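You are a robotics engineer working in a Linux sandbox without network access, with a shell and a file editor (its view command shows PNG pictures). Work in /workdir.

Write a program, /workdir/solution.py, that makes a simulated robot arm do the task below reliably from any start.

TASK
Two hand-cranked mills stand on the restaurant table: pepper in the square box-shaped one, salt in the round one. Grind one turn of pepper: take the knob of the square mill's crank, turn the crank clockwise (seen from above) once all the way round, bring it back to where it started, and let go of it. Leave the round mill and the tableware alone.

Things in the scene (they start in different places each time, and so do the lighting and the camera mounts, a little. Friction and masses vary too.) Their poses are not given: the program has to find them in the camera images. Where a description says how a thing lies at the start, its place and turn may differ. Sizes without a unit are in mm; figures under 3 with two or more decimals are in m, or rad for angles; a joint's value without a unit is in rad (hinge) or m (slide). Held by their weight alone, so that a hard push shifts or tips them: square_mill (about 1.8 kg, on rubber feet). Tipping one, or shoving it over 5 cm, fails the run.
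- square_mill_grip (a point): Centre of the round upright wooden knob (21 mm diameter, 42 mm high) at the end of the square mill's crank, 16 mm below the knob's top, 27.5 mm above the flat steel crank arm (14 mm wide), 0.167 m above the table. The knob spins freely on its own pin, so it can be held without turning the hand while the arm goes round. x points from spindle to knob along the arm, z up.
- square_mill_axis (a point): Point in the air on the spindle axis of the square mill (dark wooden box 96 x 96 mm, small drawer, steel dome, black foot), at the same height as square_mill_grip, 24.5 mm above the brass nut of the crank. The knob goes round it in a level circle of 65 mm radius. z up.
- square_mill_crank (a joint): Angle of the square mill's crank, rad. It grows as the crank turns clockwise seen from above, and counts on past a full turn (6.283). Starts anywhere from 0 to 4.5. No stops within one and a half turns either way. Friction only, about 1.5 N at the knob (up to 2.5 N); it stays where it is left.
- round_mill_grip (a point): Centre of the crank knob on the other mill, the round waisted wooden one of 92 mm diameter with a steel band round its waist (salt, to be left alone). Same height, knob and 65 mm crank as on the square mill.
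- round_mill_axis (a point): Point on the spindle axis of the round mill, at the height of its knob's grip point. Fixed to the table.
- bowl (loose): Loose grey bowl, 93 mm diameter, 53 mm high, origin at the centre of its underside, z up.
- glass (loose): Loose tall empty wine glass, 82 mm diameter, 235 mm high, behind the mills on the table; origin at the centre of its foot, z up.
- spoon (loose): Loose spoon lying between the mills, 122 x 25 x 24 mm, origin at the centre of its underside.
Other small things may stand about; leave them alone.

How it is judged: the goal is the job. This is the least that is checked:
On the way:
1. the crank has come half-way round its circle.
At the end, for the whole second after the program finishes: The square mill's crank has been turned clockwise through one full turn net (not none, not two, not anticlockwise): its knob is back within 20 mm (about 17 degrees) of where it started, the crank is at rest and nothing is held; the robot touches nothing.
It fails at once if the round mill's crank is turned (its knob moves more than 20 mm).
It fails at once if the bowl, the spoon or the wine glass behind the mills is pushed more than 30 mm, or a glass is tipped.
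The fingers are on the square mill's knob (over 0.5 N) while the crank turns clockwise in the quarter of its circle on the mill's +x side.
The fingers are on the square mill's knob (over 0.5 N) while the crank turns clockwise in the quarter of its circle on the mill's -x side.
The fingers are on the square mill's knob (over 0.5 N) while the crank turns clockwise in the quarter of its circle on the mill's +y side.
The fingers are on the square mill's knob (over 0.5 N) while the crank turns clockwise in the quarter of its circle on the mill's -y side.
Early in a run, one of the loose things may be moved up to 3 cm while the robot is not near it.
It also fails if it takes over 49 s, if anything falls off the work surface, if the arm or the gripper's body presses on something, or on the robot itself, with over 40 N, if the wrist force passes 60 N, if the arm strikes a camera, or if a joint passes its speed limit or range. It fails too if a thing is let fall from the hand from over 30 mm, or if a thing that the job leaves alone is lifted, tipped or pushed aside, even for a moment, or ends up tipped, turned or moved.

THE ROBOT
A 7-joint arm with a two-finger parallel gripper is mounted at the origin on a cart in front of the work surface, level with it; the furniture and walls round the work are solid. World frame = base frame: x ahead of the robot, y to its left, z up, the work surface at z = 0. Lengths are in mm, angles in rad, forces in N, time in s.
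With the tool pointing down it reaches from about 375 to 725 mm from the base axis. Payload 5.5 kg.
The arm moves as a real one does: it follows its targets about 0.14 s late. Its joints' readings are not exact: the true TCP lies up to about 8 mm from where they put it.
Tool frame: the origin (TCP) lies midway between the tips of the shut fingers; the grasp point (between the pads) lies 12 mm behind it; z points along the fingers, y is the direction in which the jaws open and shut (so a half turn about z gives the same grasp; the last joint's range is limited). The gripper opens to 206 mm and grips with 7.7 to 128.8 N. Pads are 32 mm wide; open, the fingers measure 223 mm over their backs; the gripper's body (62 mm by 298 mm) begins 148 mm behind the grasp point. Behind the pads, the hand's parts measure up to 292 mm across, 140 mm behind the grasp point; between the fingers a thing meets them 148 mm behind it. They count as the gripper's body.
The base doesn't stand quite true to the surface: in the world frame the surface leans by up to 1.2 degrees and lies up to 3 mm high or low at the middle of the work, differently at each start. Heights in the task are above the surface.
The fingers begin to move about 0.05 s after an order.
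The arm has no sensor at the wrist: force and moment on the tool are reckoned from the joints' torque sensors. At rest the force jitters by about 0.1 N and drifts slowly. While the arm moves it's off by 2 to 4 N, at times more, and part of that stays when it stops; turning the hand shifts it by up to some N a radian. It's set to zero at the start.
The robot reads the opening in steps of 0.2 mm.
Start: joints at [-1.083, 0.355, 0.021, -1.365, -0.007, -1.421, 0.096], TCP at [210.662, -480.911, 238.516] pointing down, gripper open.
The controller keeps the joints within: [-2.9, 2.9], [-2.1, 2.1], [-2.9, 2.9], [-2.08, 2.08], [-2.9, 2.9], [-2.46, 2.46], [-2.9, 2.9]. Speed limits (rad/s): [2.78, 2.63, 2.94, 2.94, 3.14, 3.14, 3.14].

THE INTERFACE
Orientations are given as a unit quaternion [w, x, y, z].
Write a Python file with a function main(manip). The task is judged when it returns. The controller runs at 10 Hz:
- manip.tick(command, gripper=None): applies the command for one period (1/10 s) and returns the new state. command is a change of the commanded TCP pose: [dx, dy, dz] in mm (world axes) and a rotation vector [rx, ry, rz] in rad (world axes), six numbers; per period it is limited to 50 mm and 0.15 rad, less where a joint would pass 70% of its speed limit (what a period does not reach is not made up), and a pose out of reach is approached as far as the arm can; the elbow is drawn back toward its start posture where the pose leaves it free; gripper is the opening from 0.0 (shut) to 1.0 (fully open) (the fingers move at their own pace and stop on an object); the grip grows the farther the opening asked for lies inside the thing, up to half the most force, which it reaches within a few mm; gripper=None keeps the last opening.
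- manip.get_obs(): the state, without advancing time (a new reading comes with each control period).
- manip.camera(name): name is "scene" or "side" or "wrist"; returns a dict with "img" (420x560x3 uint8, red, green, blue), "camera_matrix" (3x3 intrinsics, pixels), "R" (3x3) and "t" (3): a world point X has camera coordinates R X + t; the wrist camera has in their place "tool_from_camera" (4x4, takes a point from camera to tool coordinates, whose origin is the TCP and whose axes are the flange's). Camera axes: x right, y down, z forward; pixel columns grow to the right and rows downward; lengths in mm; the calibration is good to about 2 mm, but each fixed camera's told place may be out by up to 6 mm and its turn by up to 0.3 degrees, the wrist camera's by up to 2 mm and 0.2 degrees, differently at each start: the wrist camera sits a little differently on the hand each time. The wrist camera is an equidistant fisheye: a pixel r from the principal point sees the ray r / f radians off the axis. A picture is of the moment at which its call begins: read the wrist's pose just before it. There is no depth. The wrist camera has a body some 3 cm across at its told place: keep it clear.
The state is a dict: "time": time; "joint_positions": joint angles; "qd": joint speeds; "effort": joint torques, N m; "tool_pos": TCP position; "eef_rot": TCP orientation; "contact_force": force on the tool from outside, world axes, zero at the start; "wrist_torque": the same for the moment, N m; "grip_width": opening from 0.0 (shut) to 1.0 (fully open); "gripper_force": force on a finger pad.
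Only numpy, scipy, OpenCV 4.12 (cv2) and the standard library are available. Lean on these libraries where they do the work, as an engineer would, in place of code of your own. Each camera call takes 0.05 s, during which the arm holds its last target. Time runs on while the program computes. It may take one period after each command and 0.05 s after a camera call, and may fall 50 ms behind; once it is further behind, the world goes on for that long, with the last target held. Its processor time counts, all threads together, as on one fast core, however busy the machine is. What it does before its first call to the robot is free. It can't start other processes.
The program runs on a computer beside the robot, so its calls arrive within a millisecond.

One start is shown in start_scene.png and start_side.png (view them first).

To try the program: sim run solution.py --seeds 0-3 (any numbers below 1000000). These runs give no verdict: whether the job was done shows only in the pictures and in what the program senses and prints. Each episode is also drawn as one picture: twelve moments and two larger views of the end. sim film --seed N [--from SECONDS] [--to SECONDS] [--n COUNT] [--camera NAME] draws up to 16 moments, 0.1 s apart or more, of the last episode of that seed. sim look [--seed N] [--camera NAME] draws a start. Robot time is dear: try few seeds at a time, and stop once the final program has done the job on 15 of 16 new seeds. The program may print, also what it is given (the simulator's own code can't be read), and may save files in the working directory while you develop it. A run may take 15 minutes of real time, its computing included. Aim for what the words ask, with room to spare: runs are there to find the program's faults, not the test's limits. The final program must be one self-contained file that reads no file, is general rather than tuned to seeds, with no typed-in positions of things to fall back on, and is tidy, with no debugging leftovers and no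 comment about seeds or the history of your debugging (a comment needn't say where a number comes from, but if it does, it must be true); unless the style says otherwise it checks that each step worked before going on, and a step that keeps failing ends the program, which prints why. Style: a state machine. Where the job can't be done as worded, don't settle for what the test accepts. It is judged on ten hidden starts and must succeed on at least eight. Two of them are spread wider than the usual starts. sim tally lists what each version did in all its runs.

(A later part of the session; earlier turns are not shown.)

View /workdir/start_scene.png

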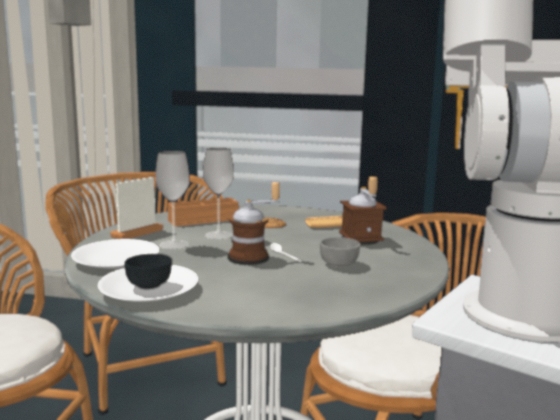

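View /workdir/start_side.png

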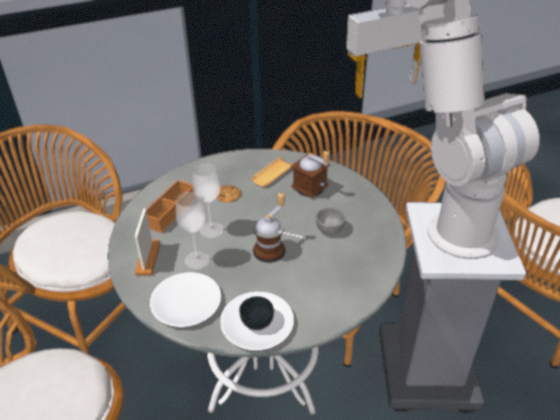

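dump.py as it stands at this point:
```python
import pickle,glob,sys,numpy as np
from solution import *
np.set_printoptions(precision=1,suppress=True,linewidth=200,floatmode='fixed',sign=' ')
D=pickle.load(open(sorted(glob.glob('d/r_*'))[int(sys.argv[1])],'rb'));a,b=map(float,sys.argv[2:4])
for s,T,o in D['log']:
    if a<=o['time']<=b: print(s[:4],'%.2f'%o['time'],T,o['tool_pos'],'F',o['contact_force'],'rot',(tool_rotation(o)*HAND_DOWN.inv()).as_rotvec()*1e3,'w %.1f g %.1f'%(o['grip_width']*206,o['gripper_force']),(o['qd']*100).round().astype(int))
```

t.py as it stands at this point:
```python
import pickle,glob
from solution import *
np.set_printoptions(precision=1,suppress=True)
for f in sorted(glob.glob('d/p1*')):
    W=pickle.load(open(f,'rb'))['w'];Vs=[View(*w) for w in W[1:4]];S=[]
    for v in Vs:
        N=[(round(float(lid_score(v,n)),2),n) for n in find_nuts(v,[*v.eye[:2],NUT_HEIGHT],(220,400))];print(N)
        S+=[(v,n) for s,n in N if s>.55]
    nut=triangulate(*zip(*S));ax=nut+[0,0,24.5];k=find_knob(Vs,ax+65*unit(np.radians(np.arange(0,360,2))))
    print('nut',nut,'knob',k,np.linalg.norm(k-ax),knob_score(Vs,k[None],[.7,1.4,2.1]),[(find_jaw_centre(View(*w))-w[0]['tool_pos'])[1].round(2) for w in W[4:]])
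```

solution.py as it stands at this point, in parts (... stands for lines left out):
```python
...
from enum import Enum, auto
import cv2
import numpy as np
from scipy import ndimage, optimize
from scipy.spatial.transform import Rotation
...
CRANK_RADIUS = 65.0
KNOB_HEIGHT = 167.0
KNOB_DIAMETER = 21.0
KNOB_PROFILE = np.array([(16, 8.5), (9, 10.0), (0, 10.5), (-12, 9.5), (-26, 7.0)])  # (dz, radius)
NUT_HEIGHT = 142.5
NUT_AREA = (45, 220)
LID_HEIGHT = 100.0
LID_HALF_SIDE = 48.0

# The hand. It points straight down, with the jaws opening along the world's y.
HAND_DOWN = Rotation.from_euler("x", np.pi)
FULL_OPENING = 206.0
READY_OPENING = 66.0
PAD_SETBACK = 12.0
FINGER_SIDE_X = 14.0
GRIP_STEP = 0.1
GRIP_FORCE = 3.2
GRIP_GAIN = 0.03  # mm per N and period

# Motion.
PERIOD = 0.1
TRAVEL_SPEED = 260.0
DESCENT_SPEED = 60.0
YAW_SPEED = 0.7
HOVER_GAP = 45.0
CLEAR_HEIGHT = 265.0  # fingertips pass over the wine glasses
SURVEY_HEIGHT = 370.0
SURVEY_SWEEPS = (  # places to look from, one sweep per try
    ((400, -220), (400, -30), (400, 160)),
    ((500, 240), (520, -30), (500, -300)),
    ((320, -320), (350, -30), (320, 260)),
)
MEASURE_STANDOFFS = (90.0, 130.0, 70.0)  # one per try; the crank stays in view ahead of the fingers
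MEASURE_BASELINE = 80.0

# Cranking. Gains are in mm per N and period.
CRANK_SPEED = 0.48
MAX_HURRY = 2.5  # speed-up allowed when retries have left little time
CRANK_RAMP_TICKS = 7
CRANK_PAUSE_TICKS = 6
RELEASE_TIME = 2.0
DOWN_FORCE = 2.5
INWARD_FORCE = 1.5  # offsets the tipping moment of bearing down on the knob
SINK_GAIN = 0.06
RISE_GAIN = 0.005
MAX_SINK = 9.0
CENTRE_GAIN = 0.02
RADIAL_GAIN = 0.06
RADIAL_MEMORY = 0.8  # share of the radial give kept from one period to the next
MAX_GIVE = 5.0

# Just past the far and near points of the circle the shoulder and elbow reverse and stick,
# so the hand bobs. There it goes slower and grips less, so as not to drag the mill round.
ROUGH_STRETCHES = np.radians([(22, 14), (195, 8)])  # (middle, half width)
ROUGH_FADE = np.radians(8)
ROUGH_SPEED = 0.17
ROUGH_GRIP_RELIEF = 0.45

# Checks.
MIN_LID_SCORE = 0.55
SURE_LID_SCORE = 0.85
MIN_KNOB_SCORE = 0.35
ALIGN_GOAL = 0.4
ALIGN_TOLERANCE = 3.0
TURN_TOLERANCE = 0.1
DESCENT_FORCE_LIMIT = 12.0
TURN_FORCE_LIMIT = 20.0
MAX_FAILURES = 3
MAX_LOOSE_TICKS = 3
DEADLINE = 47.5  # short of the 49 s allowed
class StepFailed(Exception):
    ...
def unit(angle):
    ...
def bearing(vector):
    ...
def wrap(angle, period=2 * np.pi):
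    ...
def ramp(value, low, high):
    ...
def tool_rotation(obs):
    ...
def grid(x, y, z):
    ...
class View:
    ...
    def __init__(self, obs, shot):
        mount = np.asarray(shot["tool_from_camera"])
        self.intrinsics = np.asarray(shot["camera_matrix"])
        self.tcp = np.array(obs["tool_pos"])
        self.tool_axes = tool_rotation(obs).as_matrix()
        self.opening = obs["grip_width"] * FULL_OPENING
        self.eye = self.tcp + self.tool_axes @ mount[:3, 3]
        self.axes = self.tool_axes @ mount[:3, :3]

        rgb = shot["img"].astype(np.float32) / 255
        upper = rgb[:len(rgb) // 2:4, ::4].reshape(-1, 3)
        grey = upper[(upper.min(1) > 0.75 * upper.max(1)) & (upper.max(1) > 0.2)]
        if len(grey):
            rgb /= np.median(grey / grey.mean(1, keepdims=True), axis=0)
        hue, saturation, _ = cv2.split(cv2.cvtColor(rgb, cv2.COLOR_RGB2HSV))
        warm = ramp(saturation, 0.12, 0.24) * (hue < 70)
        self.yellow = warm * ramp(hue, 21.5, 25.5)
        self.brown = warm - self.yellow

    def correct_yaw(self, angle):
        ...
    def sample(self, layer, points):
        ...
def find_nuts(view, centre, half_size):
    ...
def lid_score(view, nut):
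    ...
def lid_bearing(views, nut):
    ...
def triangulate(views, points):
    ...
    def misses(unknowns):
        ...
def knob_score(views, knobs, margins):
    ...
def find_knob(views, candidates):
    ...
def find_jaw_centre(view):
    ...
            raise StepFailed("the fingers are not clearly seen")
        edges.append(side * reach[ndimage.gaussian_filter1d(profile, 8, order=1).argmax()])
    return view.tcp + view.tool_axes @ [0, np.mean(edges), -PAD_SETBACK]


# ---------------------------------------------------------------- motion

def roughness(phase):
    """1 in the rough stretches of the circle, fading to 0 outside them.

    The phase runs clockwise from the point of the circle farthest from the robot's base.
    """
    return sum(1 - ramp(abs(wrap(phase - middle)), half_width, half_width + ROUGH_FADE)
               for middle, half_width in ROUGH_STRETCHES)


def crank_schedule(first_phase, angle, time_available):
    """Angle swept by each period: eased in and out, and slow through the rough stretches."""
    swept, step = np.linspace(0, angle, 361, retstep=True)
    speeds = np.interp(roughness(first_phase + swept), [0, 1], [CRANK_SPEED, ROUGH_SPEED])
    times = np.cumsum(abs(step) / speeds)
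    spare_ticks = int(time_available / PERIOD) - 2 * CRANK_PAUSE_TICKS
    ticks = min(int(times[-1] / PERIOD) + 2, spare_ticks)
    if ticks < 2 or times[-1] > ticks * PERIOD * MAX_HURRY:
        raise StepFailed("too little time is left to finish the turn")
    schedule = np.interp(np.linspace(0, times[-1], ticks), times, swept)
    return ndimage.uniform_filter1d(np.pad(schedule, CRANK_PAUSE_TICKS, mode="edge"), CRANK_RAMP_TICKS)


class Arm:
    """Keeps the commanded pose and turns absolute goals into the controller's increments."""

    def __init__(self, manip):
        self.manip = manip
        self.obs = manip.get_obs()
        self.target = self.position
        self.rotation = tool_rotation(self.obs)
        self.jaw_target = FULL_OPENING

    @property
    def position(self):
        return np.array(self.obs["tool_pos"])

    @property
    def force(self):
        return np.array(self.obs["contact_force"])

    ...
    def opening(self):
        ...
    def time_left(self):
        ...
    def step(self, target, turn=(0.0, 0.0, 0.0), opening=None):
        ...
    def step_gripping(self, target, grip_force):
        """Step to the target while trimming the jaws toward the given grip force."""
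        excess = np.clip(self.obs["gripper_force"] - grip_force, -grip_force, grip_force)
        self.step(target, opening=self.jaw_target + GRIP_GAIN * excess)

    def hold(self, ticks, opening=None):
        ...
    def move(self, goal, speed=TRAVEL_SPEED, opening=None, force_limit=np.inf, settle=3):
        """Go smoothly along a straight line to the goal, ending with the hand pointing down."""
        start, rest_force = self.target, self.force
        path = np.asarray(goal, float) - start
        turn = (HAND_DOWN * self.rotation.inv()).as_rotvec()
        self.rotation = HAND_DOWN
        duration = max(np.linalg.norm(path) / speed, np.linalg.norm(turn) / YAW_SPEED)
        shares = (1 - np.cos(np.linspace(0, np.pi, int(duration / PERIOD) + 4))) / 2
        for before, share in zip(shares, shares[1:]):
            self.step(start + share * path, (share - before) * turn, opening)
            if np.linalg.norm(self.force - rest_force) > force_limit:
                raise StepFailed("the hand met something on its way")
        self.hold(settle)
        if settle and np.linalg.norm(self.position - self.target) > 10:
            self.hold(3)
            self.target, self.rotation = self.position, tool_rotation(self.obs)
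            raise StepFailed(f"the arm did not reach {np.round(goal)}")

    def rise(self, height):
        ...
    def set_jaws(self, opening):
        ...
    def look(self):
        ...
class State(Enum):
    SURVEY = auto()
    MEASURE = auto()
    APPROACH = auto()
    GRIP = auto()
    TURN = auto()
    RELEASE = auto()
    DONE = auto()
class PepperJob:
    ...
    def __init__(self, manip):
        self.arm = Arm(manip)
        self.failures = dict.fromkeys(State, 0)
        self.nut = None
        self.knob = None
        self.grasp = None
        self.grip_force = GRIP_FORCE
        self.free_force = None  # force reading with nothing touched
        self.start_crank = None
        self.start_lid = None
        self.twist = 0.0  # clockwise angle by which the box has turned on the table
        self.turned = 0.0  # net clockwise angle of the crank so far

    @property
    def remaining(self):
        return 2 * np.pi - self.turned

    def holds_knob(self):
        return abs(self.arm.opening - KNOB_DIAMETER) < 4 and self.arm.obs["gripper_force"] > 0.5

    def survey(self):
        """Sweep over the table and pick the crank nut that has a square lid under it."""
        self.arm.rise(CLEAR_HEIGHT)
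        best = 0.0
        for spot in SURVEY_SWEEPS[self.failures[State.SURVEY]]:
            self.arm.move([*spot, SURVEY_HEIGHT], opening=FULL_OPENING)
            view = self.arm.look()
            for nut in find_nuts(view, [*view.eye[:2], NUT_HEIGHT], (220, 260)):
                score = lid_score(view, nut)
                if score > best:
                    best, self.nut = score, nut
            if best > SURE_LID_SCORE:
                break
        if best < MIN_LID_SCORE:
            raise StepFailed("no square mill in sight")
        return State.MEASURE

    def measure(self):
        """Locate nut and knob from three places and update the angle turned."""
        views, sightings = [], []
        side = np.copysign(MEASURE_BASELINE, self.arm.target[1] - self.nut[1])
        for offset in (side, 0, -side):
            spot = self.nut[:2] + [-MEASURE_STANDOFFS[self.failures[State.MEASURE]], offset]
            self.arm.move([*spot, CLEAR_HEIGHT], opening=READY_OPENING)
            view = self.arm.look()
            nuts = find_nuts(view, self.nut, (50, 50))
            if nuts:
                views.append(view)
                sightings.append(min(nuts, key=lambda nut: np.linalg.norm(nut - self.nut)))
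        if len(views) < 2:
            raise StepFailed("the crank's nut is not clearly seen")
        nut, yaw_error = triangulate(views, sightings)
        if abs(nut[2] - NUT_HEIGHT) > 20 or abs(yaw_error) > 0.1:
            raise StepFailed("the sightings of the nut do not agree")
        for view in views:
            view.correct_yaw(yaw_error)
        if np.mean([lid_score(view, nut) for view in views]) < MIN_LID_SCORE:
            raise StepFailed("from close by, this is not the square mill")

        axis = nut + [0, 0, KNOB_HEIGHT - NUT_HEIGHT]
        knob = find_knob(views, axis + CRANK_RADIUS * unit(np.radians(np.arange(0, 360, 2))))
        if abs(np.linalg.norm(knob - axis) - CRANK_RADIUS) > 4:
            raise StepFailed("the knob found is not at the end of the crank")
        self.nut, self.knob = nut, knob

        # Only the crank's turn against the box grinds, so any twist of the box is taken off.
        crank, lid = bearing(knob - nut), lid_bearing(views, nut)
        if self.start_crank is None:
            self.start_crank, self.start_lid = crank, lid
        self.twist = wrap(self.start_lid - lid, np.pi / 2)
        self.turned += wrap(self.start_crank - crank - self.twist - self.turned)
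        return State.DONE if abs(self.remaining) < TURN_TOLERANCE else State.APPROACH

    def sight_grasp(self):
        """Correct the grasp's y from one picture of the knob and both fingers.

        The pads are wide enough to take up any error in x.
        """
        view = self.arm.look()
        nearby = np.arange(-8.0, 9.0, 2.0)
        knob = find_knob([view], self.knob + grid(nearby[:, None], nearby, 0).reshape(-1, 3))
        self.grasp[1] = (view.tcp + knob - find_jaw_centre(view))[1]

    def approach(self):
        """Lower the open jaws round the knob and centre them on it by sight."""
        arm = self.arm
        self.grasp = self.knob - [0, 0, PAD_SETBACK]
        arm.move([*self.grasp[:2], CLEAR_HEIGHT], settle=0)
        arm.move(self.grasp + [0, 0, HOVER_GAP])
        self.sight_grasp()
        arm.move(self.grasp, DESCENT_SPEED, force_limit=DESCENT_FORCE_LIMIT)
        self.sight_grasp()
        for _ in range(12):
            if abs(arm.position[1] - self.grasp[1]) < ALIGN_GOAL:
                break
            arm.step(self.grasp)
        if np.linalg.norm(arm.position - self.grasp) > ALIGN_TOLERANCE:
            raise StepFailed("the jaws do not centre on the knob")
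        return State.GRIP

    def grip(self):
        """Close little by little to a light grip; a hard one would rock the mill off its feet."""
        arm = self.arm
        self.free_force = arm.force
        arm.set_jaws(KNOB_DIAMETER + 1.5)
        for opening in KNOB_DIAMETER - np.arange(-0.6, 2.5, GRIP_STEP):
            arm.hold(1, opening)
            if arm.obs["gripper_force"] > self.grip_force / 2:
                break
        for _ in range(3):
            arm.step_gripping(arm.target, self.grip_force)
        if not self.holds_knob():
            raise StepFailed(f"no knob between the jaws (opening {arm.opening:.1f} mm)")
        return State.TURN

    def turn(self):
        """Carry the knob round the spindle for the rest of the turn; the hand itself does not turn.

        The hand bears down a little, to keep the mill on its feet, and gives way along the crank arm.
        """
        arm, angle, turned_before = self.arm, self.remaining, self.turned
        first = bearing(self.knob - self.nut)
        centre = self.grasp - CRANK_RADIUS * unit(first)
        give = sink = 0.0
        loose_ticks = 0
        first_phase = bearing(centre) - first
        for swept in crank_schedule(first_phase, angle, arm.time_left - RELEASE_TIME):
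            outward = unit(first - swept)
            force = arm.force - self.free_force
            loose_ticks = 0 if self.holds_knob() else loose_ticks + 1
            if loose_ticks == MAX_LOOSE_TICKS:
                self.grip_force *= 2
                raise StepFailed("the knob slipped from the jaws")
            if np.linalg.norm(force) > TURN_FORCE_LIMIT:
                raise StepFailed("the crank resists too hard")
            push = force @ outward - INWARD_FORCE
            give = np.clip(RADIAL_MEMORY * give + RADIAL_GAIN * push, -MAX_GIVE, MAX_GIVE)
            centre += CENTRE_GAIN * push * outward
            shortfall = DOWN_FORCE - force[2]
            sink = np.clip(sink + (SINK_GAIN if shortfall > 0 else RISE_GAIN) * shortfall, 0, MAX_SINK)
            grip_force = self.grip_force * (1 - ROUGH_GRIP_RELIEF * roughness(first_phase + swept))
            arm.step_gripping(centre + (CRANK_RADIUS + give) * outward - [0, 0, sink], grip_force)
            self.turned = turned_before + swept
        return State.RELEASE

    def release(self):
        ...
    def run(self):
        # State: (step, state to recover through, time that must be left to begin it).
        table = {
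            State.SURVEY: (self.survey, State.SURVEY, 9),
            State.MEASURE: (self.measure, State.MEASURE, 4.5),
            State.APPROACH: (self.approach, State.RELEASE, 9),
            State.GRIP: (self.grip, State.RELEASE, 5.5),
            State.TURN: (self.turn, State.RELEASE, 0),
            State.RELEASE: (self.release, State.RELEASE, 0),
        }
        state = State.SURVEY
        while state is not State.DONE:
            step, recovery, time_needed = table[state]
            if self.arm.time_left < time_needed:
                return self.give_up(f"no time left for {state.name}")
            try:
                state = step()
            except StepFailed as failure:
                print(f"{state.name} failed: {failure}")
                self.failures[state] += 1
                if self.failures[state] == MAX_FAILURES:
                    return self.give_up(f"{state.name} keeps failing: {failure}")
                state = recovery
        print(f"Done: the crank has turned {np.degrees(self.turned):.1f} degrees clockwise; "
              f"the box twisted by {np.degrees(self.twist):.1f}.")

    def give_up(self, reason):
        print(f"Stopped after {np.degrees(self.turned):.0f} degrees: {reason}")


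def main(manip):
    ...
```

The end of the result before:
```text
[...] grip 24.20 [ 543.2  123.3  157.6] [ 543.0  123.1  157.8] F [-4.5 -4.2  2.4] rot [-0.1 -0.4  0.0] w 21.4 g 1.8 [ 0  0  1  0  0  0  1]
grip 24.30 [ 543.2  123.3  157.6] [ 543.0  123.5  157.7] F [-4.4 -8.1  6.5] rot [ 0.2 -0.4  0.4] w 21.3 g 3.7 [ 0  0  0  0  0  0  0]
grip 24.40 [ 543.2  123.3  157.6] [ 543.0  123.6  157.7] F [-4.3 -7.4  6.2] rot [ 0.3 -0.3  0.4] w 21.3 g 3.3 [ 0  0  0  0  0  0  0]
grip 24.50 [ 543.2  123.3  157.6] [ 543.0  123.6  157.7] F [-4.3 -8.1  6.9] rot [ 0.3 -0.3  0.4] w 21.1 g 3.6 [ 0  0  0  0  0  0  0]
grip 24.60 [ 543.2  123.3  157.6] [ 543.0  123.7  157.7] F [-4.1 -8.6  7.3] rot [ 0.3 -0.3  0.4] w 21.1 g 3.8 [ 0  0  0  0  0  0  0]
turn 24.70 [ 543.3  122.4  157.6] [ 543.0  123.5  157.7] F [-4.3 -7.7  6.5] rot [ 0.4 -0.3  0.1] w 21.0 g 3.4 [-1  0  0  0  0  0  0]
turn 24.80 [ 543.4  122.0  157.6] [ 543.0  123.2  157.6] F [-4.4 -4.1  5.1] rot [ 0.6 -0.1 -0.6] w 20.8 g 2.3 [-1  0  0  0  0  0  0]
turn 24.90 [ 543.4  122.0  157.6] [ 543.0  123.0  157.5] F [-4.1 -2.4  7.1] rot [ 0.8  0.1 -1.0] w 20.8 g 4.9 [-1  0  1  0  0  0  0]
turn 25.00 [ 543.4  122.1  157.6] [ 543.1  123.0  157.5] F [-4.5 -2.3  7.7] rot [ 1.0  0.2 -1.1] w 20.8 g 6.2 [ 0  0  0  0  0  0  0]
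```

```bash
cd /workdir; python3 dump.py -1 15.6 16.6; sim film --seed 6 --from 15.2 --to 16.3 --n 12 --camera wrist
```

```text
turn 15.65 [ 530.5  123.3  155.3] [ 534.8  122.8  156.1] F [-2.3 -4.6  5.5] rot [-0.3 -1.2 -0.5] w 21.0 g 2.8 [  3  -6  -3 -10   2   4   0]
turn 15.75 [ 527.4  123.3  155.3] [ 531.6  122.8  155.9] F [-3.0 -3.6  4.2] rot [-0.2 -1.2 -0.0] w 21.0 g 1.9 [ 4 -6 -3 -9  2  3  0]
turn 15.85 [ 524.3  123.6  155.3] [ 528.1  122.9  155.8] F [-3.1 -2.6  2.3] rot [-0.1 -0.5  0.8] w 21.0 g 1.2 [ 4 -5 -2 -9  2  3  0]
turn 15.95 [ 521.2  124.2  155.3] [ 524.8  123.8  155.5] F [-3.3 -0.4 -0.2] rot [ 0.7 -0.1  2.1] w 20.8 g 0.0 [ 4 -5 -2 -9  2  4  2]
turn 16.05 [ 518.2  125.0  155.1] [ 521.9  124.5  155.4] F [-3.4 -0.5 -0.1] rot [ 0.8 -0.3  1.8] w 20.8 g 0.0 [ 5 -5 -2 -8  1  3  2]
turn 16.15 [ 515.2  125.9  154.9] [ 519.0  125.0  155.4] F [-3.9 -0.6  0.4] rot [ 0.5 -0.7  1.3] w 20.7 g 0.0 [ 5 -5 -3 -8  1  3  3]
rele 16.25 [ 515.2  125.9  154.9] [ 516.2  125.5  155.3] F [-4.1 -0.6  0.4] rot [ 0.2 -0.7  1.0] w 26.2 g 0.0 [ 4 -4 -2 -6  1  2  2]
rele 16.35 [ 515.2  125.9  154.9] [ 514.7  125.8  155.3] F [-4.4 -0.7  0.4] rot [-0.0 -0.4  1.2] w 48.5 g 0.0 [ 1  0 -1  0  0  0  0]
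rele 16.45 [ 515.2  125.9  154.9] [ 514.9  125.7  155.3] F [-3.8 -1.0  0.5] rot [ 0.0 -0.7  0.7] w 63.7 g 0.0 [ 0  0 -1  0  0  0  0]
rele 16.55 [ 515.2  125.9  154.9] [ 514.9  125.4  155.4] F [-3.7 -0.8  0.4] rot [ 0.0 -0.8 -0.0] w 65.7 g 0.0 [ 0  0 -1  0  0  0  0]
picture: /workdir/pics/part_1_6.png
```

View /workdir/pics/part_1_6.png

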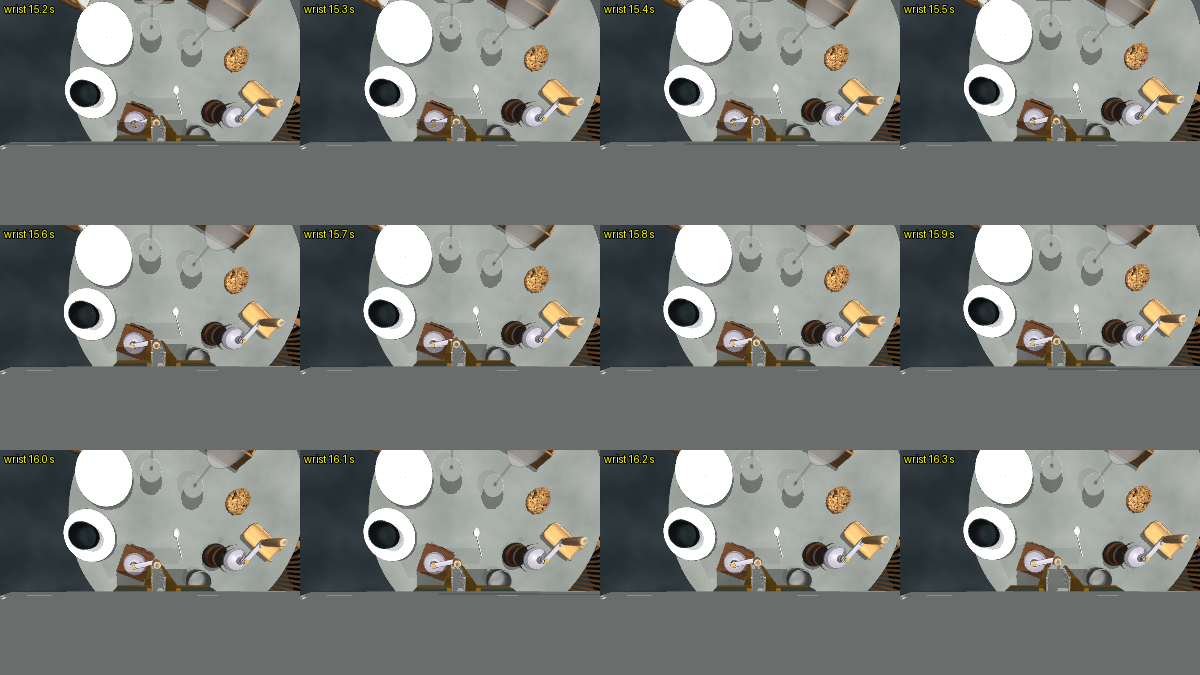

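```bash
cd /workdir; python3 - <<'E'
s=open('solution.py').read()
def rep(a,b):
    global s
    assert s.count(a)==1,a
    s=s.replace(a,b)
rep("# The hand. It points straight down, with the jaws opening along the world's y.","# The hand.")
rep("GRIP_FORCE = 3.2\n","LIGHT_GRIP = 2.0\nFIRM_GRIP = 6.5\n")
rep("HOVER_GAP = 45.0\n","HOVER_GAP = 42.0\nGRASP_RAISE = 3.0  # leaves room for the pads to creep down the knob\n")
rep('''# so the hand bobs. There it goes slower and grips less, so as not to drag the mill round.
ROUGH_STRETCHES = np.radians([(22, 14), (195, 8)])  # (middle, half width)
''','''# so the hand bobs; it also does as it sets off. There it goes slower, so as not to drag the
# mill round. Phases run clockwise from the point of the circle farthest from the robot's base.
ROUGH_STRETCHES = np.radians([(22, 14), (195, 8)])  # (middle phase, half width)
ROUGH_START = np.radians(10)
''')
rep("ROUGH_SPEED = 0.17\nROUGH_GRIP_RELIEF = 0.45\n","ROUGH_SPEED = 0.18\nHAND_PHASE = np.radians(20)  # here and half a turn on, a pad pushes the knob squarely\n")
rep("CRANK_SPEED = 0.48","CRANK_SPEED = 0.5")
rep("DOWN_FORCE = 2.5","DOWN_FORCE = 2.0");rep("RISE_GAIN = 0.005","RISE_GAIN = 0.007");rep("MAX_SINK = 9.0","MAX_SINK = 10.0")
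a=s.index('def roughness');b=s.index('def crank_schedule');s=s[:a]+s[b:]
rep('''    speeds = np.interp(roughness(first_phase + swept), [0, 1], [CRANK_SPEED, ROUGH_SPEED])
''','''    gaps = [abs(wrap(first_phase + swept - middle)) - half_width
            for middle, half_width in [*ROUGH_STRETCHES, (first_phase, ROUGH_START)]]
    speeds = np.interp(np.min(gaps, axis=0), [0, ROUGH_FADE], [ROUGH_SPEED, CRANK_SPEED])
''')
rep("        self.jaw_target = FULL_OPENING\n","        self.yaw = 0.0\n        self.jaw_target = FULL_OPENING\n")
rep("self.step(target, opening=self.jaw_target + GRIP_GAIN * excess)","self.step(target, opening=min(self.jaw_target + GRIP_GAIN * excess, KNOB_DIAMETER + GRIP_STEP))")
rep("ending with the hand pointing down.","ending with the hand down at `yaw`.")
rep('''        turn = (HAND_DOWN * self.rotation.inv()).as_rotvec()
        self.rotation = HAND_DOWN
''','''        rotation = Rotation.from_euler("z", self.yaw) * HAND_DOWN
        turn = (rotation * self.rotation.inv()).as_rotvec()
        self.rotation = rotation
''')
rep('''    @property
    def force(self):''','''    @property
    def jaw_axis(self):
        return unit(self.yaw + np.pi / 2)

    @property
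    def force(self):''')
rep('''            raise StepFailed("no square mill in sight")
''','''            raise StepFailed("no square mill in sight")
        self.arm.yaw = bearing(self.nut) - HAND_PHASE
''')
a=s.index('        views, sightings = [], []');b=s.index('            nuts = find_nuts(view, self.nut')
s=s[:a]+'''        arm, views, sightings = self.arm, [], []
        middle = self.nut - MEASURE_STANDOFFS[self.failures[State.MEASURE]] * unit(arm.yaw)
        side = np.copysign(MEASURE_BASELINE, (arm.target - middle) @ arm.jaw_axis) * arm.jaw_axis
        for spot in (middle + side, middle, middle - side):
            arm.move([*spot[:2], CLEAR_HEIGHT], opening=READY_OPENING)
            view = arm.look()
'''+s[b:]
rep('''"""Correct the grasp's y from one picture of the knob and both fingers.

        The pads are wide enough to take up any error in x.''','''"""Correct the grasp along the jaw axis from one picture of the knob and both fingers.

        The pads are wide enough to take up the error across it.''')
rep('''        self.grasp[1] = (view.tcp + knob - find_jaw_centre(view))[1]
''','''        error = view.tcp + knob - find_jaw_centre(view) - self.grasp
        self.grasp = self.grasp + (error @ self.arm.jaw_axis) * self.arm.jaw_axis
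''')
rep("self.knob - [0, 0, PAD_SETBACK]","self.knob + [0, 0, GRASP_RAISE - PAD_SETBACK]")
rep("abs(arm.position[1] - self.grasp[1])","abs((arm.position - self.grasp) @ arm.jaw_axis)")
rep("        self.grip_force = GRIP_FORCE\n","")
rep("                self.grip_force *= 2\n","")
rep("> self.grip_force / 2","> LIGHT_GRIP / 2")
rep("step_gripping(arm.target, self.grip_force)","step_gripping(arm.target, self.grip_force(unit(bearing(self.knob - self.nut))))")
rep('''            grip_force = self.grip_force * (1 - ROUGH_GRIP_RELIEF * roughness(first_phase + swept))
''','')
rep("[0, 0, sink], grip_force)","[0, 0, sink], self.grip_force(outward))")
rep("push = force @ outward - INWARD_FORCE","push = (force @ outward - INWARD_FORCE) * abs(outward @ arm.jaw_axis)")
rep('''    def survey(self):''','''    def grip_force(self, outward):
        """Light while a pad pushes the knob, firm while the knob could roll out along the pads.

        `outward` points along the crank arm. The grip is tighter after a failed turn.
        """
        force = np.interp(abs(outward @ self.arm.jaw_axis), [0.45, 0.8], [LIGHT_GRIP, FIRM_GRIP])
        return force * (1 + 0.3 * self.failures[State.TURN])

    def survey(self):''')
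open('solution.py','w').write(s)
E
cat solution.py tail.txt > dev.py; sim run dev.py --seeds 2,4,6,8 | grep -v '  knob'; python3 plot.py 4
```

View /workdir/d/a.png

```text
seed 2: ran (36.8 s)
  peaks (forces smoothed over 0.04 s; joint_speed as a share of its limit): {'wrist_N': 8.3, 'joint_speed': 0.29}
  printed:
      0.00  -0.01  0.00  0.99
    measure t 8.2 nut [539.9 124.8 142.1] twist 0.0 turned 0.0 r 64.2 b 145.1
    grip t 12.4 w 21.0 f 2.1
    measure t 35.5 nut [540.3 124.8 141.2] twist 0.5 turned 359.7 r 64.5 b 144.9
    Done: the crank has turned 359.7 degrees clockwise; the box twisted by 0.5.
    d/r_1799218882203315116.pkl
seed 4: ran (36.5 s)
  peaks (forces smoothed over 0.04 s; joint_speed as a share of its limit): {'wrist_N': 7.19, 'joint_speed': 0.29}
  printed:
      0.00  1.00  0.00
    measure t 8.3 nut [483.4 184.  141.9] twist 0.0 turned 0.0 r 64.3 b -161.2
    grip t 12.8 w 21.0 f 1.9
    measure t 35.1 nut [483.4 183.7 142.3] twist 1.0 turned 359.8 r 64.2 b -162.0
    Done: the crank has turned 359.8 degrees clockwise; the box twisted by 1.0.
    d/r_1799218877032118349.pkl
seed 6: ran (37.8 s)
  peaks (forces smoothed over 0.04 s; joint_speed as a share of its limit): {'wrist_N': 14.28, 'joint_speed': 0.29}
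  printed:
      0.00  0.86  0.00
    measure t 8.4 nut [532.3 190.1 145.9] twist 0.0 turned 0.0 r 64.5 b -45.3
    grip t 13.2 w 20.8 f 4.3
    measure t 36.5 nut [532.6 190.1 145.4] twist 0.0 turned 359.8 r 64.4 b -45.1
    Done: the crank has turned 359.8 degrees clockwise; the box twisted by 0.0.
    d/r_1799218878347222981.pkl
seed 8: ran (37.4 s)
  peaks (forces smoothed over 0.04 s; joint_speed as a share of its limit): {'wrist_N': 13.78, 'joint_speed': 0.29}
  printed:
      0.00  0.99  0.00
    measure t 8.4 nut [477.9 233.2 141.1] twist 0.0 turned 0.0 r 64.4 b -101.8
    grip t 13.1 w 20.8 f 5.6
    measure t 36.0 nut [477.1 233.8 141.2] twist 1.5 turned 358.4 r 64.2 b -101.7
    Done: the crank has turned 358.4 degrees clockwise; the box twisted by 1.5.
    d/r_1799218885552649451.pkl
seed 2 drawn, picture: /workdir/pics/film_28_2.png
seed 4 drawn, picture: /workdir/pics/film_28_4.png
seed 6 drawn, picture: /workdir/pics/film_28_6.png
seed 8 drawn, picture: /workdir/pics/film_28_8.png
4 run
d/r_1799218877032118349.pkl sink 3.4 [483. 184. 142.] Fr -4.3..3.6 Fz -3.0..7.9 g 0.8..7.0 r 63.6..67.5
d/r_1799218878347222981.pkl sink 7.1 [532. 190. 146.] Fr -2.9..3.9 Fz -4.9..13.1 g 1.2..6.6 r 63.8..66.3
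d/r_1799218882203315116.pkl sink 3.2 [540. 125. 142.] Fr -5.3..6.9 Fz -4.3..7.7 g 1.0..7.3 r 63.8..66.8
d/r_1799218885552649451.pkl sink 5.1 [478. 233. 141.] Fr -3.9..5.0 Fz -3.3..13.5 g 0.8..7.0 r 63.8..66.4
```

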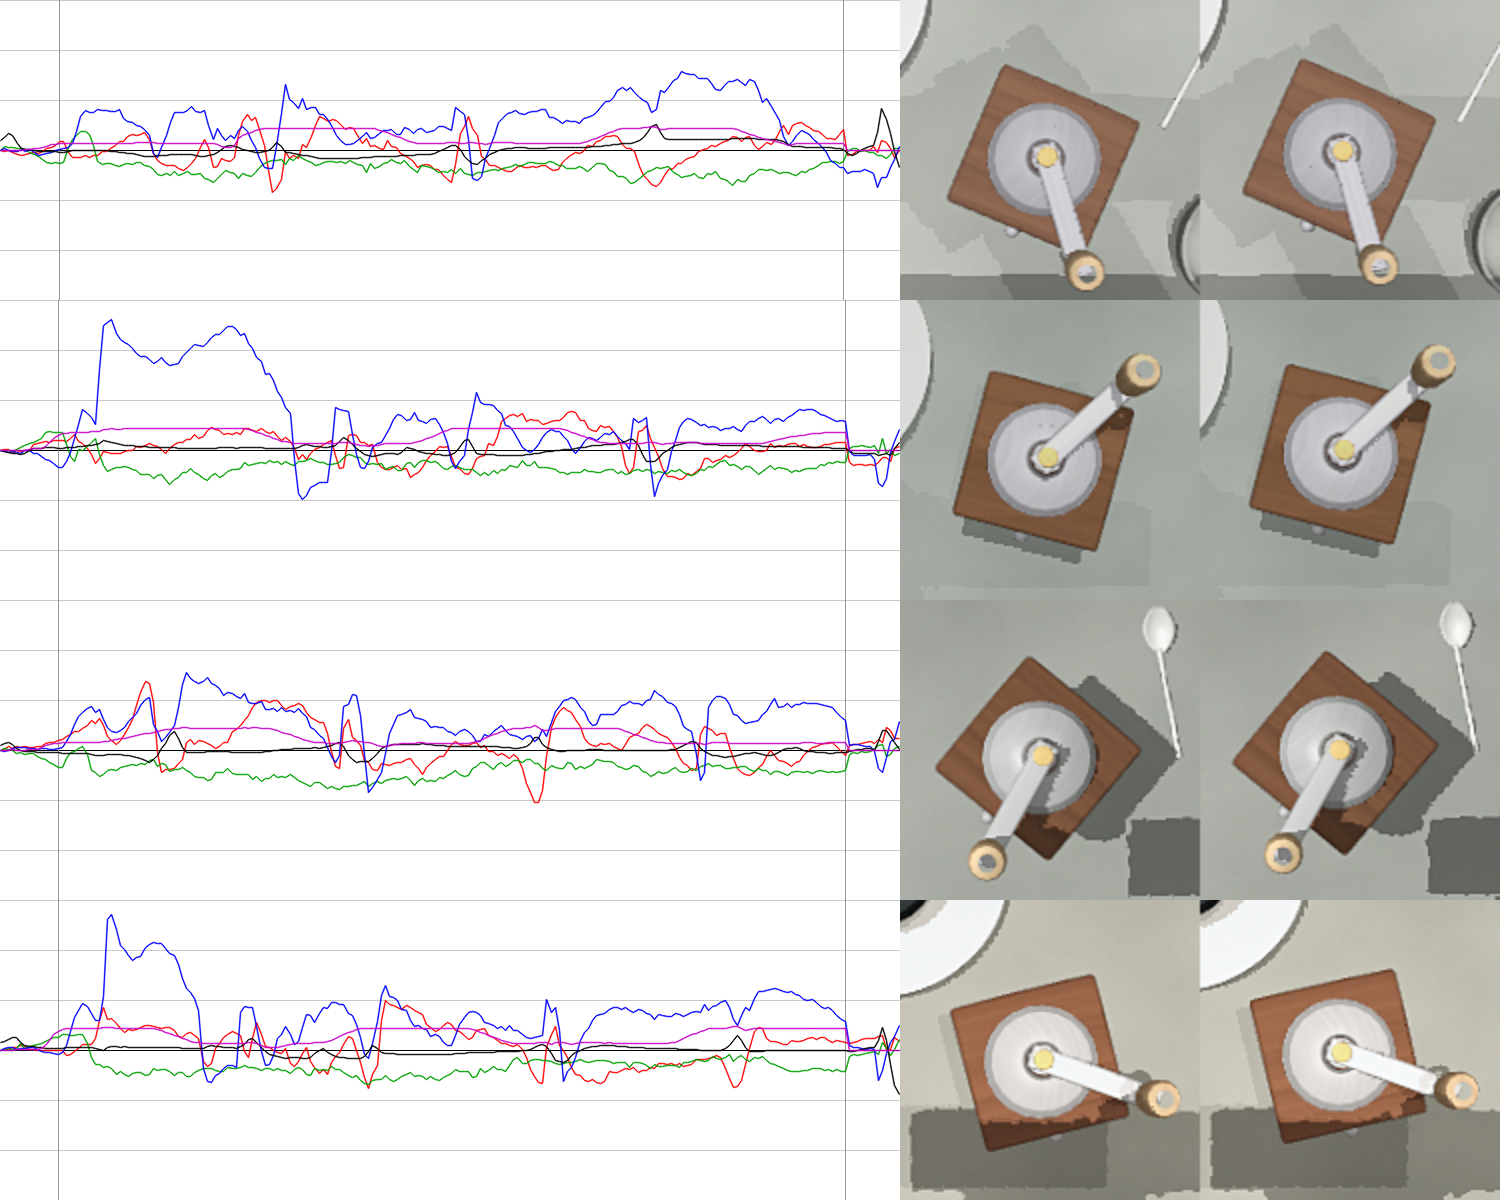

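```bash
cd /workdir; sed -i 's/^GRIP_GAIN = 0.03/GRIP_GAIN = 0.022/; s/^LIGHT_GRIP = 2.0/LIGHT_GRIP = 2.2/' solution.py
cat > t.py <<'E'
import pickle,glob
from solution import *
seen=set()
for f in sorted(glob.glob('d/r_*'))[::-1]:
    D=pickle.load(open(f,'rb'));nut,knob=D['ev'][1][2:];key=tuple((nut[:2]/12).round())
    if key in seen: continue
    seen.add(key);W=[w for w in D['w'] if w[2]=='measure'][:3];A=[w for w in D['w'] if w[2]=='approach'][0];out=[]
    for g in (1,.45,1.25,(1.12,1,.85),(.88,1,1.12)):
        mk=lambda w:View(w[0],dict(w[1],img=np.clip(w[1]['img']*np.array(g,float),0,255).astype('u1')))
        V=[mk(w) for w in W];n=sum(len(find_nuts(v,nut,(50,50)))>0 for v in V)
        try: k=find_knob(V,nut+[0,0,24.5]+65*unit(np.radians(np.arange(0,360,2))));e='%.1f'%np.linalg.norm(k-knob);find_jaw_centre(mk(A))
        except StepFailed as x: e=str(x)
        out.append('%d %.2f %s'%(n,np.mean([lid_score(v,nut) for v in V]),e))
    print(nut.round(),' | '.join(out))
E
python3 t.py; sed -n '1,95p;225,520p' solution.py
```

```text
[478. 233. 141.] 3 1.00 1.3 | 3 1.00 1.3 | 3 1.00 1.1 | 3 0.22 the knob is not clearly seen (score 0.27) | 3 1.00 1.3
[540. 125. 142.] 3 1.00 0.8 | 3 0.99 0.8 | 3 1.00 0.9 | 3 0.72 0.9 | 3 1.00 0.7
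[532. 190. 146.] 3 0.82 1.4 | 3 0.75 1.4 | 3 0.82 1.3 | 3 0.78 1.4 | 3 0.76 1.4
[483. 184. 142.] 3 1.00 0.8 | 3 1.00 0.7 | 3 1.00 0.7 | 3 0.49 0.5 | 3 1.00 0.8
[ 478. -125.  138.] 3 0.99 1.4 | 3 0.96 1.3 | 3 0.99 1.4 | 3 0.82 1.3 | 3 0.97 1.3
[439. -86. 135.] 3 0.98 1.9 | 3 0.96 1.9 | 3 0.98 2.0 | 3 0.75 1.7 | 3 0.96 1.9
[ 424. -215.  133.] 3 0.93 1.4 | 3 0.90 1.5 | 1 0.90 1.8 | 3 0.33 1.3 | 3 0.91 1.4
[429. 212. 147.] 3 0.96 0.5 | 3 0.95 0.5 | 3 0.96 0.6 | 3 0.96 0.6 | 3 0.93 0.6
[ 456. -194.  140.] 3 1.00 1.5 | 3 1.00 1.5 | 3 1.00 1.6 | 3 1.00 1.5 | 3 1.00 1.5
"""Grind one turn of pepper: turn the square mill's crank once round, clockwise.

State machine:
    SURVEY -> MEASURE -> APPROACH -> GRIP -> TURN -> RELEASE -> MEASURE -> DONE
MEASURE locates the crank with the wrist camera and works out how much of the
turn is left, so it both plans the turn and checks the result. A failed step
is retried by way of its recovery state; one that keeps failing ends the program.

Lengths are in mm, angles in rad, forces in N and times in s.
"""
from enum import Enum, auto

import cv2
import numpy as np
from scipy import ndimage, optimize
from scipy.spatial.transform import Rotation

# The mill. Heights are above the table.
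CRANK_RADIUS = 65.0
KNOB_HEIGHT = 167.0
KNOB_DIAMETER = 21.0
KNOB_PROFILE = np.array([(16, 8.5), (9, 10.0), (0, 10.5), (-12, 9.5), (-26, 7.0)])  # (dz, radius)
NUT_HEIGHT = 142.5
NUT_AREA = (45, 220)
LID_HEIGHT = 100.0
LID_HALF_SIDE = 48.0

# The hand.
HAND_DOWN = Rotation.from_euler("x", np.pi)
FULL_OPENING = 206.0
READY_OPENING = 66.0
PAD_SETBACK = 12.0
FINGER_SIDE_X = 14.0
GRIP_STEP = 0.1
LIGHT_GRIP = 2.2
FIRM_GRIP = 6.5
GRIP_GAIN = 0.022  # mm per N and period

# Motion.
PERIOD = 0.1
TRAVEL_SPEED = 260.0
DESCENT_SPEED = 60.0
YAW_SPEED = 0.7
HOVER_GAP = 42.0
GRASP_RAISE = 3.0  # leaves room for the pads to creep down the knob
CLEAR_HEIGHT = 265.0  # fingertips pass over the wine glasses
SURVEY_HEIGHT = 370.0
SURVEY_SWEEPS = (  # places to look from, one sweep per try
    ((400, -220), (400, -30), (400, 160)),
    ((500, 240), (520, -30), (500, -300)),
    ((320, -320), (350, -30), (320, 260)),
)
MEASURE_STANDOFFS = (90.0, 130.0, 70.0)  # one per try; the crank stays in view ahead of the fingers
MEASURE_BASELINE = 80.0

# Cranking. Gains are in mm per N and period.
CRANK_SPEED = 0.5
MAX_HURRY = 2.5  # speed-up allowed when retries have left little time
CRANK_RAMP_TICKS = 7
CRANK_PAUSE_TICKS = 6
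RELEASE_TIME = 2.0
DOWN_FORCE = 2.0
INWARD_FORCE = 1.5  # offsets the tipping moment of bearing down on the knob
SINK_GAIN = 0.06
RISE_GAIN = 0.007
MAX_SINK = 10.0
CENTRE_GAIN = 0.02
RADIAL_GAIN = 0.06
RADIAL_MEMORY = 0.8  # share of the radial give kept from one period to the next
MAX_GIVE = 5.0

# Just past the far and near points of the circle the shoulder and elbow reverse and stick,
# so the hand bobs; it also does as it sets off. There it goes slower, so as not to drag the
# mill round. Phases run clockwise from the point of the circle farthest from the robot's base.
ROUGH_STRETCHES = np.radians([(22, 14), (195, 8)])  # (middle phase, half width)
ROUGH_START = np.radians(10)
ROUGH_FADE = np.radians(8)
ROUGH_SPEED = 0.18
HAND_PHASE = np.radians(20)  # here and half a turn on, a pad pushes the knob squarely

# Checks.
MIN_LID_SCORE = 0.55
SURE_LID_SCORE = 0.85
MIN_KNOB_SCORE = 0.35
ALIGN_GOAL = 0.4
ALIGN_TOLERANCE = 3.0
TURN_TOLERANCE = 0.1
DESCENT_FORCE_LIMIT = 12.0
TURN_FORCE_LIMIT = 20.0
MAX_FAILURES = 3
MAX_LOOSE_TICKS = 3
DEADLINE = 47.5  # short of the 49 s allowed


class StepFailed(Exception):
        outermost = (rims * normals).sum(axis=-1, keepdims=True).argmax(axis=1, keepdims=True)
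        outline = knobs[:, None] + np.take_along_axis(rims, outermost, axis=1)[:, 0]
        contrast = view.sample(view.yellow, outline - steps) - view.sample(view.yellow, outline + steps)
        score = score + contrast.mean(axis=(0, 2))
    return score / len(views)


def find_knob(views, candidates):
    """The best of the candidate knob centres, refined in the level plane."""
    best = candidates[knob_score(views, candidates, [2.0, 3.0]).argmax()]
    fit = optimize.minimize(
        lambda shift: -knob_score(views, (best + [*shift, 0])[None], [0.7, 1.4, 2.1])[0],
        np.zeros(2), method="Nelder-Mead",
        options={"initial_simplex": [[0, 0], [1, 0], [0, 1]], "xatol": 0.05, "fatol": 0.01})
    if -fit.fun < MIN_KNOB_SCORE:
        raise StepFailed(f"the knob is not clearly seen (score {-fit.fun:.2f})")
    return best + [*fit.x, 0]


def find_jaw_centre(view):
    """The point midway between the pads as this camera sees it, calibration error included."""
    depths = np.arange(-45.0, -8.0)[:, None]
    reach = view.opening / 2 + np.arange(-6, 14, 0.1)
    edges = []
    for side in (1, -1):
        points = view.tcp + grid(FINGER_SIDE_X, side * reach, depths) @ view.tool_axes.T
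        profile = view.sample(view.yellow, points).mean(axis=0)
        if np.ptp(profile) < 0.5:
            raise StepFailed("the fingers are not clearly seen")
        edges.append(side * reach[ndimage.gaussian_filter1d(profile, 8, order=1).argmax()])
    return view.tcp + view.tool_axes @ [0, np.mean(edges), -PAD_SETBACK]


# ---------------------------------------------------------------- motion

def crank_schedule(first_phase, angle, time_available):
    """Angle swept by each period: eased in and out, and slow through the rough stretches."""
    swept, step = np.linspace(0, angle, 361, retstep=True)
    gaps = [abs(wrap(first_phase + swept - middle)) - half_width
            for middle, half_width in [*ROUGH_STRETCHES, (first_phase, ROUGH_START)]]
    speeds = np.interp(np.min(gaps, axis=0), [0, ROUGH_FADE], [ROUGH_SPEED, CRANK_SPEED])
    times = np.cumsum(abs(step) / speeds)
    spare_ticks = int(time_available / PERIOD) - 2 * CRANK_PAUSE_TICKS
    ticks = min(int(times[-1] / PERIOD) + 2, spare_ticks)
    if ticks < 2 or times[-1] > ticks * PERIOD * MAX_HURRY:
        raise StepFailed("too little time is left to finish the turn")
    schedule = np.interp(np.linspace(0, times[-1], ticks), times, swept)
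    return ndimage.uniform_filter1d(np.pad(schedule, CRANK_PAUSE_TICKS, mode="edge"), CRANK_RAMP_TICKS)


class Arm:
    """Keeps the commanded pose and turns absolute goals into the controller's increments."""

    def __init__(self, manip):
        self.manip = manip
        self.obs = manip.get_obs()
        self.target = self.position
        self.rotation = tool_rotation(self.obs)
        self.yaw = 0.0
        self.jaw_target = FULL_OPENING

    @property
    def position(self):
        return np.array(self.obs["tool_pos"])

    @property
    def jaw_axis(self):
        return unit(self.yaw + np.pi / 2)

    @property
    def force(self):
        return np.array(self.obs["contact_force"])

    @property
    def opening(self):
        return self.obs["grip_width"] * FULL_OPENING

    @property
    def time_left(self):
        return DEADLINE - self.obs["time"]

    def step(self, target, turn=(0.0, 0.0, 0.0), opening=None):
        if opening is not None:
            self.jaw_target = opening
        self.obs = self.manip.tick(np.r_[target - self.target, turn], self.jaw_target / FULL_OPENING)
        self.target = np.array(target)

    def step_gripping(self, target, grip_force):
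        """Step to the target while trimming the jaws toward the given grip force."""
        excess = np.clip(self.obs["gripper_force"] - grip_force, -grip_force, grip_force)
        self.step(target, opening=min(self.jaw_target + GRIP_GAIN * excess, KNOB_DIAMETER + GRIP_STEP))

    def hold(self, ticks, opening=None):
        for _ in range(ticks):
            self.step(self.target, opening=opening)

    def move(self, goal, speed=TRAVEL_SPEED, opening=None, force_limit=np.inf, settle=3):
        """Go smoothly along a straight line to the goal, ending with the hand down at `yaw`."""
        start, rest_force = self.target, self.force
        path = np.asarray(goal, float) - start
        rotation = Rotation.from_euler("z", self.yaw) * HAND_DOWN
        turn = (rotation * self.rotation.inv()).as_rotvec()
        self.rotation = rotation
        duration = max(np.linalg.norm(path) / speed, np.linalg.norm(turn) / YAW_SPEED)
        shares = (1 - np.cos(np.linspace(0, np.pi, int(duration / PERIOD) + 4))) / 2
        for before, share in zip(shares, shares[1:]):
            self.step(start + share * path, (share - before) * turn, opening)
            if np.linalg.norm(self.force - rest_force) > force_limit:
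                raise StepFailed("the hand met something on its way")
        self.hold(settle)
        if settle and np.linalg.norm(self.position - self.target) > 10:
            self.hold(3)
            self.target, self.rotation = self.position, tool_rotation(self.obs)
            raise StepFailed(f"the arm did not reach {np.round(goal)}")

    def rise(self, height):
        if self.target[2] < height - 1:
            self.move([*self.target[:2], height], settle=0)

    def set_jaws(self, opening):
        """Order an opening and wait until the fingers stand still."""
        self.hold(2, opening)
        for _ in range(20):
            before = self.opening
            self.hold(1)
            if abs(self.opening - before) < 0.3:
                return

    def look(self):
        self.obs = self.manip.get_obs()
        return View(self.obs, self.manip.camera("wrist"))


# ---------------------------------------------------------------- the job

class State(Enum):
    SURVEY = auto()
    MEASURE = auto()
    APPROACH = auto()
    GRIP = auto()
    TURN = auto()
    RELEASE = auto()
    DONE = auto()


class PepperJob:
    """Each state's method returns the next state or raises StepFailed."""

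    def __init__(self, manip):
        self.arm = Arm(manip)
        self.failures = dict.fromkeys(State, 0)
        self.nut = None
        self.knob = None
        self.grasp = None
        self.free_force = None  # force reading with nothing touched
        self.start_crank = None
        self.start_lid = None
        self.twist = 0.0  # clockwise angle by which the box has turned on the table
        self.turned = 0.0  # net clockwise angle of the crank so far

    @property
    def remaining(self):
        return 2 * np.pi - self.turned

    def holds_knob(self):
        return abs(self.arm.opening - KNOB_DIAMETER) < 4 and self.arm.obs["gripper_force"] > 0.5

    def grip_force(self, outward):
        """Light while a pad pushes the knob, firm while the knob could roll out along the pads.

        `outward` points along the crank arm. The grip is tighter after a failed turn.
        """
        force = np.interp(abs(outward @ self.arm.jaw_axis), [0.45, 0.8], [LIGHT_GRIP, FIRM_GRIP])
        return force * (1 + 0.3 * self.failures[State.TURN])

    def survey(self):
        """Sweep over the table and pick the crank nut that has a square lid under it."""
        self.arm.rise(CLEAR_HEIGHT)
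        best = 0.0
        for spot in SURVEY_SWEEPS[self.failures[State.SURVEY]]:
            self.arm.move([*spot, SURVEY_HEIGHT], opening=FULL_OPENING)
            view = self.arm.look()
            for nut in find_nuts(view, [*view.eye[:2], NUT_HEIGHT], (220, 260)):
                score = lid_score(view, nut)
                if score > best:
                    best, self.nut = score, nut
            if best > SURE_LID_SCORE:
                break
        if best < MIN_LID_SCORE:
            raise StepFailed("no square mill in sight")
        self.arm.yaw = bearing(self.nut) - HAND_PHASE
        return State.MEASURE

    def measure(self):
        """Locate nut and knob from three places and update the angle turned."""
        arm, views, sightings = self.arm, [], []
        middle = self.nut - MEASURE_STANDOFFS[self.failures[State.MEASURE]] * unit(arm.yaw)
        side = np.copysign(MEASURE_BASELINE, (arm.target - middle) @ arm.jaw_axis) * arm.jaw_axis
        for spot in (middle + side, middle, middle - side):
            arm.move([*spot[:2], CLEAR_HEIGHT], opening=READY_OPENING)
            view = arm.look()
            nuts = find_nuts(view, self.nut, (50, 50))
            if nuts:
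                views.append(view)
                sightings.append(min(nuts, key=lambda nut: np.linalg.norm(nut - self.nut)))
        if len(views) < 2:
            raise StepFailed("the crank's nut is not clearly seen")
        nut, yaw_error = triangulate(views, sightings)
        if abs(nut[2] - NUT_HEIGHT) > 20 or abs(yaw_error) > 0.1:
            raise StepFailed("the sightings of the nut do not agree")
        for view in views:
            view.correct_yaw(yaw_error)
        if np.mean([lid_score(view, nut) for view in views]) < MIN_LID_SCORE:
            raise StepFailed("from close by, this is not the square mill")

        axis = nut + [0, 0, KNOB_HEIGHT - NUT_HEIGHT]
        knob = find_knob(views, axis + CRANK_RADIUS * unit(np.radians(np.arange(0, 360, 2))))
        if abs(np.linalg.norm(knob - axis) - CRANK_RADIUS) > 4:
            raise StepFailed("the knob found is not at the end of the crank")
        self.nut, self.knob = nut, knob

        # Only the crank's turn against the box grinds, so any twist of the box is taken off.
        crank, lid = bearing(knob - nut), lid_bearing(views, nut)
        if self.start_crank is None:
            self.start_crank, self.start_lid = crank, lid
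        self.twist = wrap(self.start_lid - lid, np.pi / 2)
        self.turned += wrap(self.start_crank - crank - self.twist - self.turned)
        return State.DONE if abs(self.remaining) < TURN_TOLERANCE else State.APPROACH

    def sight_grasp(self):
        """Correct the grasp along the jaw axis from one picture of the knob and both fingers.

        The pads are wide enough to take up the error across it.
        """
        view = self.arm.look()
        nearby = np.arange(-8.0, 9.0, 2.0)
        knob = find_knob([view], self.knob + grid(nearby[:, None], nearby, 0).reshape(-1, 3))
        error = view.tcp + knob - find_jaw_centre(view) - self.grasp
        self.grasp = self.grasp + (error @ self.arm.jaw_axis) * self.arm.jaw_axis

    def approach(self):
        """Lower the open jaws round the knob and centre them on it by sight."""
        arm = self.arm
        self.grasp = self.knob + [0, 0, GRASP_RAISE - PAD_SETBACK]
        arm.move([*self.grasp[:2], CLEAR_HEIGHT], settle=0)
        arm.move(self.grasp + [0, 0, HOVER_GAP])
        self.sight_grasp()
        arm.move(self.grasp, DESCENT_SPEED, force_limit=DESCENT_FORCE_LIMIT)
        self.sight_grasp()
        for _ in range(12):
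            if abs((arm.position - self.grasp) @ arm.jaw_axis) < ALIGN_GOAL:
                break
            arm.step(self.grasp)
        if np.linalg.norm(arm.position - self.grasp) > ALIGN_TOLERANCE:
            raise StepFailed("the jaws do not centre on the knob")
        return State.GRIP

    def grip(self):
        """Close little by little to a light grip; a hard one would rock the mill off its feet."""
        arm = self.arm
        self.free_force = arm.force
        arm.set_jaws(KNOB_DIAMETER + 1.5)
        for opening in KNOB_DIAMETER - np.arange(-0.6, 2.5, GRIP_STEP):
            arm.hold(1, opening)
            if arm.obs["gripper_force"] > LIGHT_GRIP / 2:
                break
        for _ in range(3):
            arm.step_gripping(arm.target, self.grip_force(unit(bearing(self.knob - self.nut))))
        if not self.holds_knob():
            raise StepFailed(f"no knob between the jaws (opening {arm.opening:.1f} mm)")
        return State.TURN

    def turn(self):
        """Carry the knob round the spindle for the rest of the turn; the hand itself does not turn.

        The hand bears down a little, to keep the mill on its feet, and gives way along the crank arm.
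        """
        arm, angle, turned_before = self.arm, self.remaining, self.turned
        first = bearing(self.knob - self.nut)
        centre = self.grasp - CRANK_RADIUS * unit(first)
        give = sink = 0.0
        loose_ticks = 0
        first_phase = bearing(centre) - first
        for swept in crank_schedule(first_phase, angle, arm.time_left - RELEASE_TIME):
            outward = unit(first - swept)
            force = arm.force - self.free_force
            loose_ticks = 0 if self.holds_knob() else loose_ticks + 1
            if loose_ticks == MAX_LOOSE_TICKS:
                raise StepFailed("the knob slipped from the jaws")
            if np.linalg.norm(force) > TURN_FORCE_LIMIT:
                raise StepFailed("the crank resists too hard")
            push = (force @ outward - INWARD_FORCE) * abs(outward @ arm.jaw_axis)
            give = np.clip(RADIAL_MEMORY * give + RADIAL_GAIN * push, -MAX_GIVE, MAX_GIVE)
            centre += CENTRE_GAIN * push * outward
            shortfall = DOWN_FORCE - force[2]
            sink = np.clip(sink + (SINK_GAIN if shortfall > 0 else RISE_GAIN) * shortfall, 0, MAX_SINK)
```

```bash
cd /workdir; python3 - <<'E'
s=open('solution.py').read()
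def rep(a,b):
    global s
    assert s.count(a)==1,a
    s=s.replace(a,b)
rep("> 0.75 * upper.max(1)","> 0.55 * upper.max(1)")
rep('''        warm = ramp(saturation, 0.12, 0.24) * (hue < 70)
''','''        glare = (shot["img"][..., 1] > 245) & (hue > 40)  # bleaches the brass to a pale lemon
        warm = ramp(saturation * (1 + glare), 0.12, 0.24) * (hue < 70)
''')
rep('''        give = sink = 0.0
        loose_ticks = 0
        first_phase = bearing(centre) - first
''','''        first_phase = bearing(centre) - first
        give = sink = 0.0
        loose_ticks = 0
''')
rep('f"Stopped after {np.degrees(self.turned):.0f} degrees: {reason}"','f"Stopped with the turn unconfirmed, at about {np.degrees(self.turned):.0f} degrees: {reason}"')
rep('''twisted by {np.degrees(self.twist):.1f}."''','''twisted by {np.degrees(self.twist):.1f} degrees."''')
open('solution.py','w').write(s)
E
python3 t.py
```

```text
[478. 233. 141.] 3 1.00 1.3 | 3 1.00 1.3 | 3 1.00 1.3 | 3 1.00 1.1 | 3 1.00 1.3
[540. 125. 142.] 3 1.00 0.8 | 3 0.99 0.8 | 3 1.00 0.8 | 3 0.99 0.8 | 3 1.00 0.7
[532. 190. 146.] 3 0.82 1.4 | 3 0.76 1.4 | 3 0.81 1.4 | 3 0.78 1.4 | 3 0.79 1.4
[483. 184. 142.] 3 1.00 0.8 | 3 1.00 0.7 | 3 1.00 0.8 | 3 1.00 0.7 | 3 1.00 0.7
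[ 478. -125.  138.] 3 0.99 1.4 | 3 0.96 1.3 | 3 0.99 1.4 | 3 0.98 1.4 | 3 0.98 1.3
[439. -86. 135.] 3 0.98 1.9 | 3 0.96 1.9 | 3 0.98 1.9 | 3 0.97 1.9 | 3 0.96 1.9
[ 424. -215.  133.] 3 0.93 1.4 | 3 0.90 1.5 | 3 0.90 1.3 | 1 0.90 1.4 | 3 0.91 1.4
[429. 212. 147.] 3 0.96 0.5 | 3 0.95 0.5 | 3 0.96 0.6 | 3 0.94 0.5 | 3 0.95 0.6
[ 456. -194.  140.] 3 1.00 1.5 | 3 1.00 1.5 | 3 1.00 1.5 | 3 1.00 1.5 | 3 1.00 1.5
```

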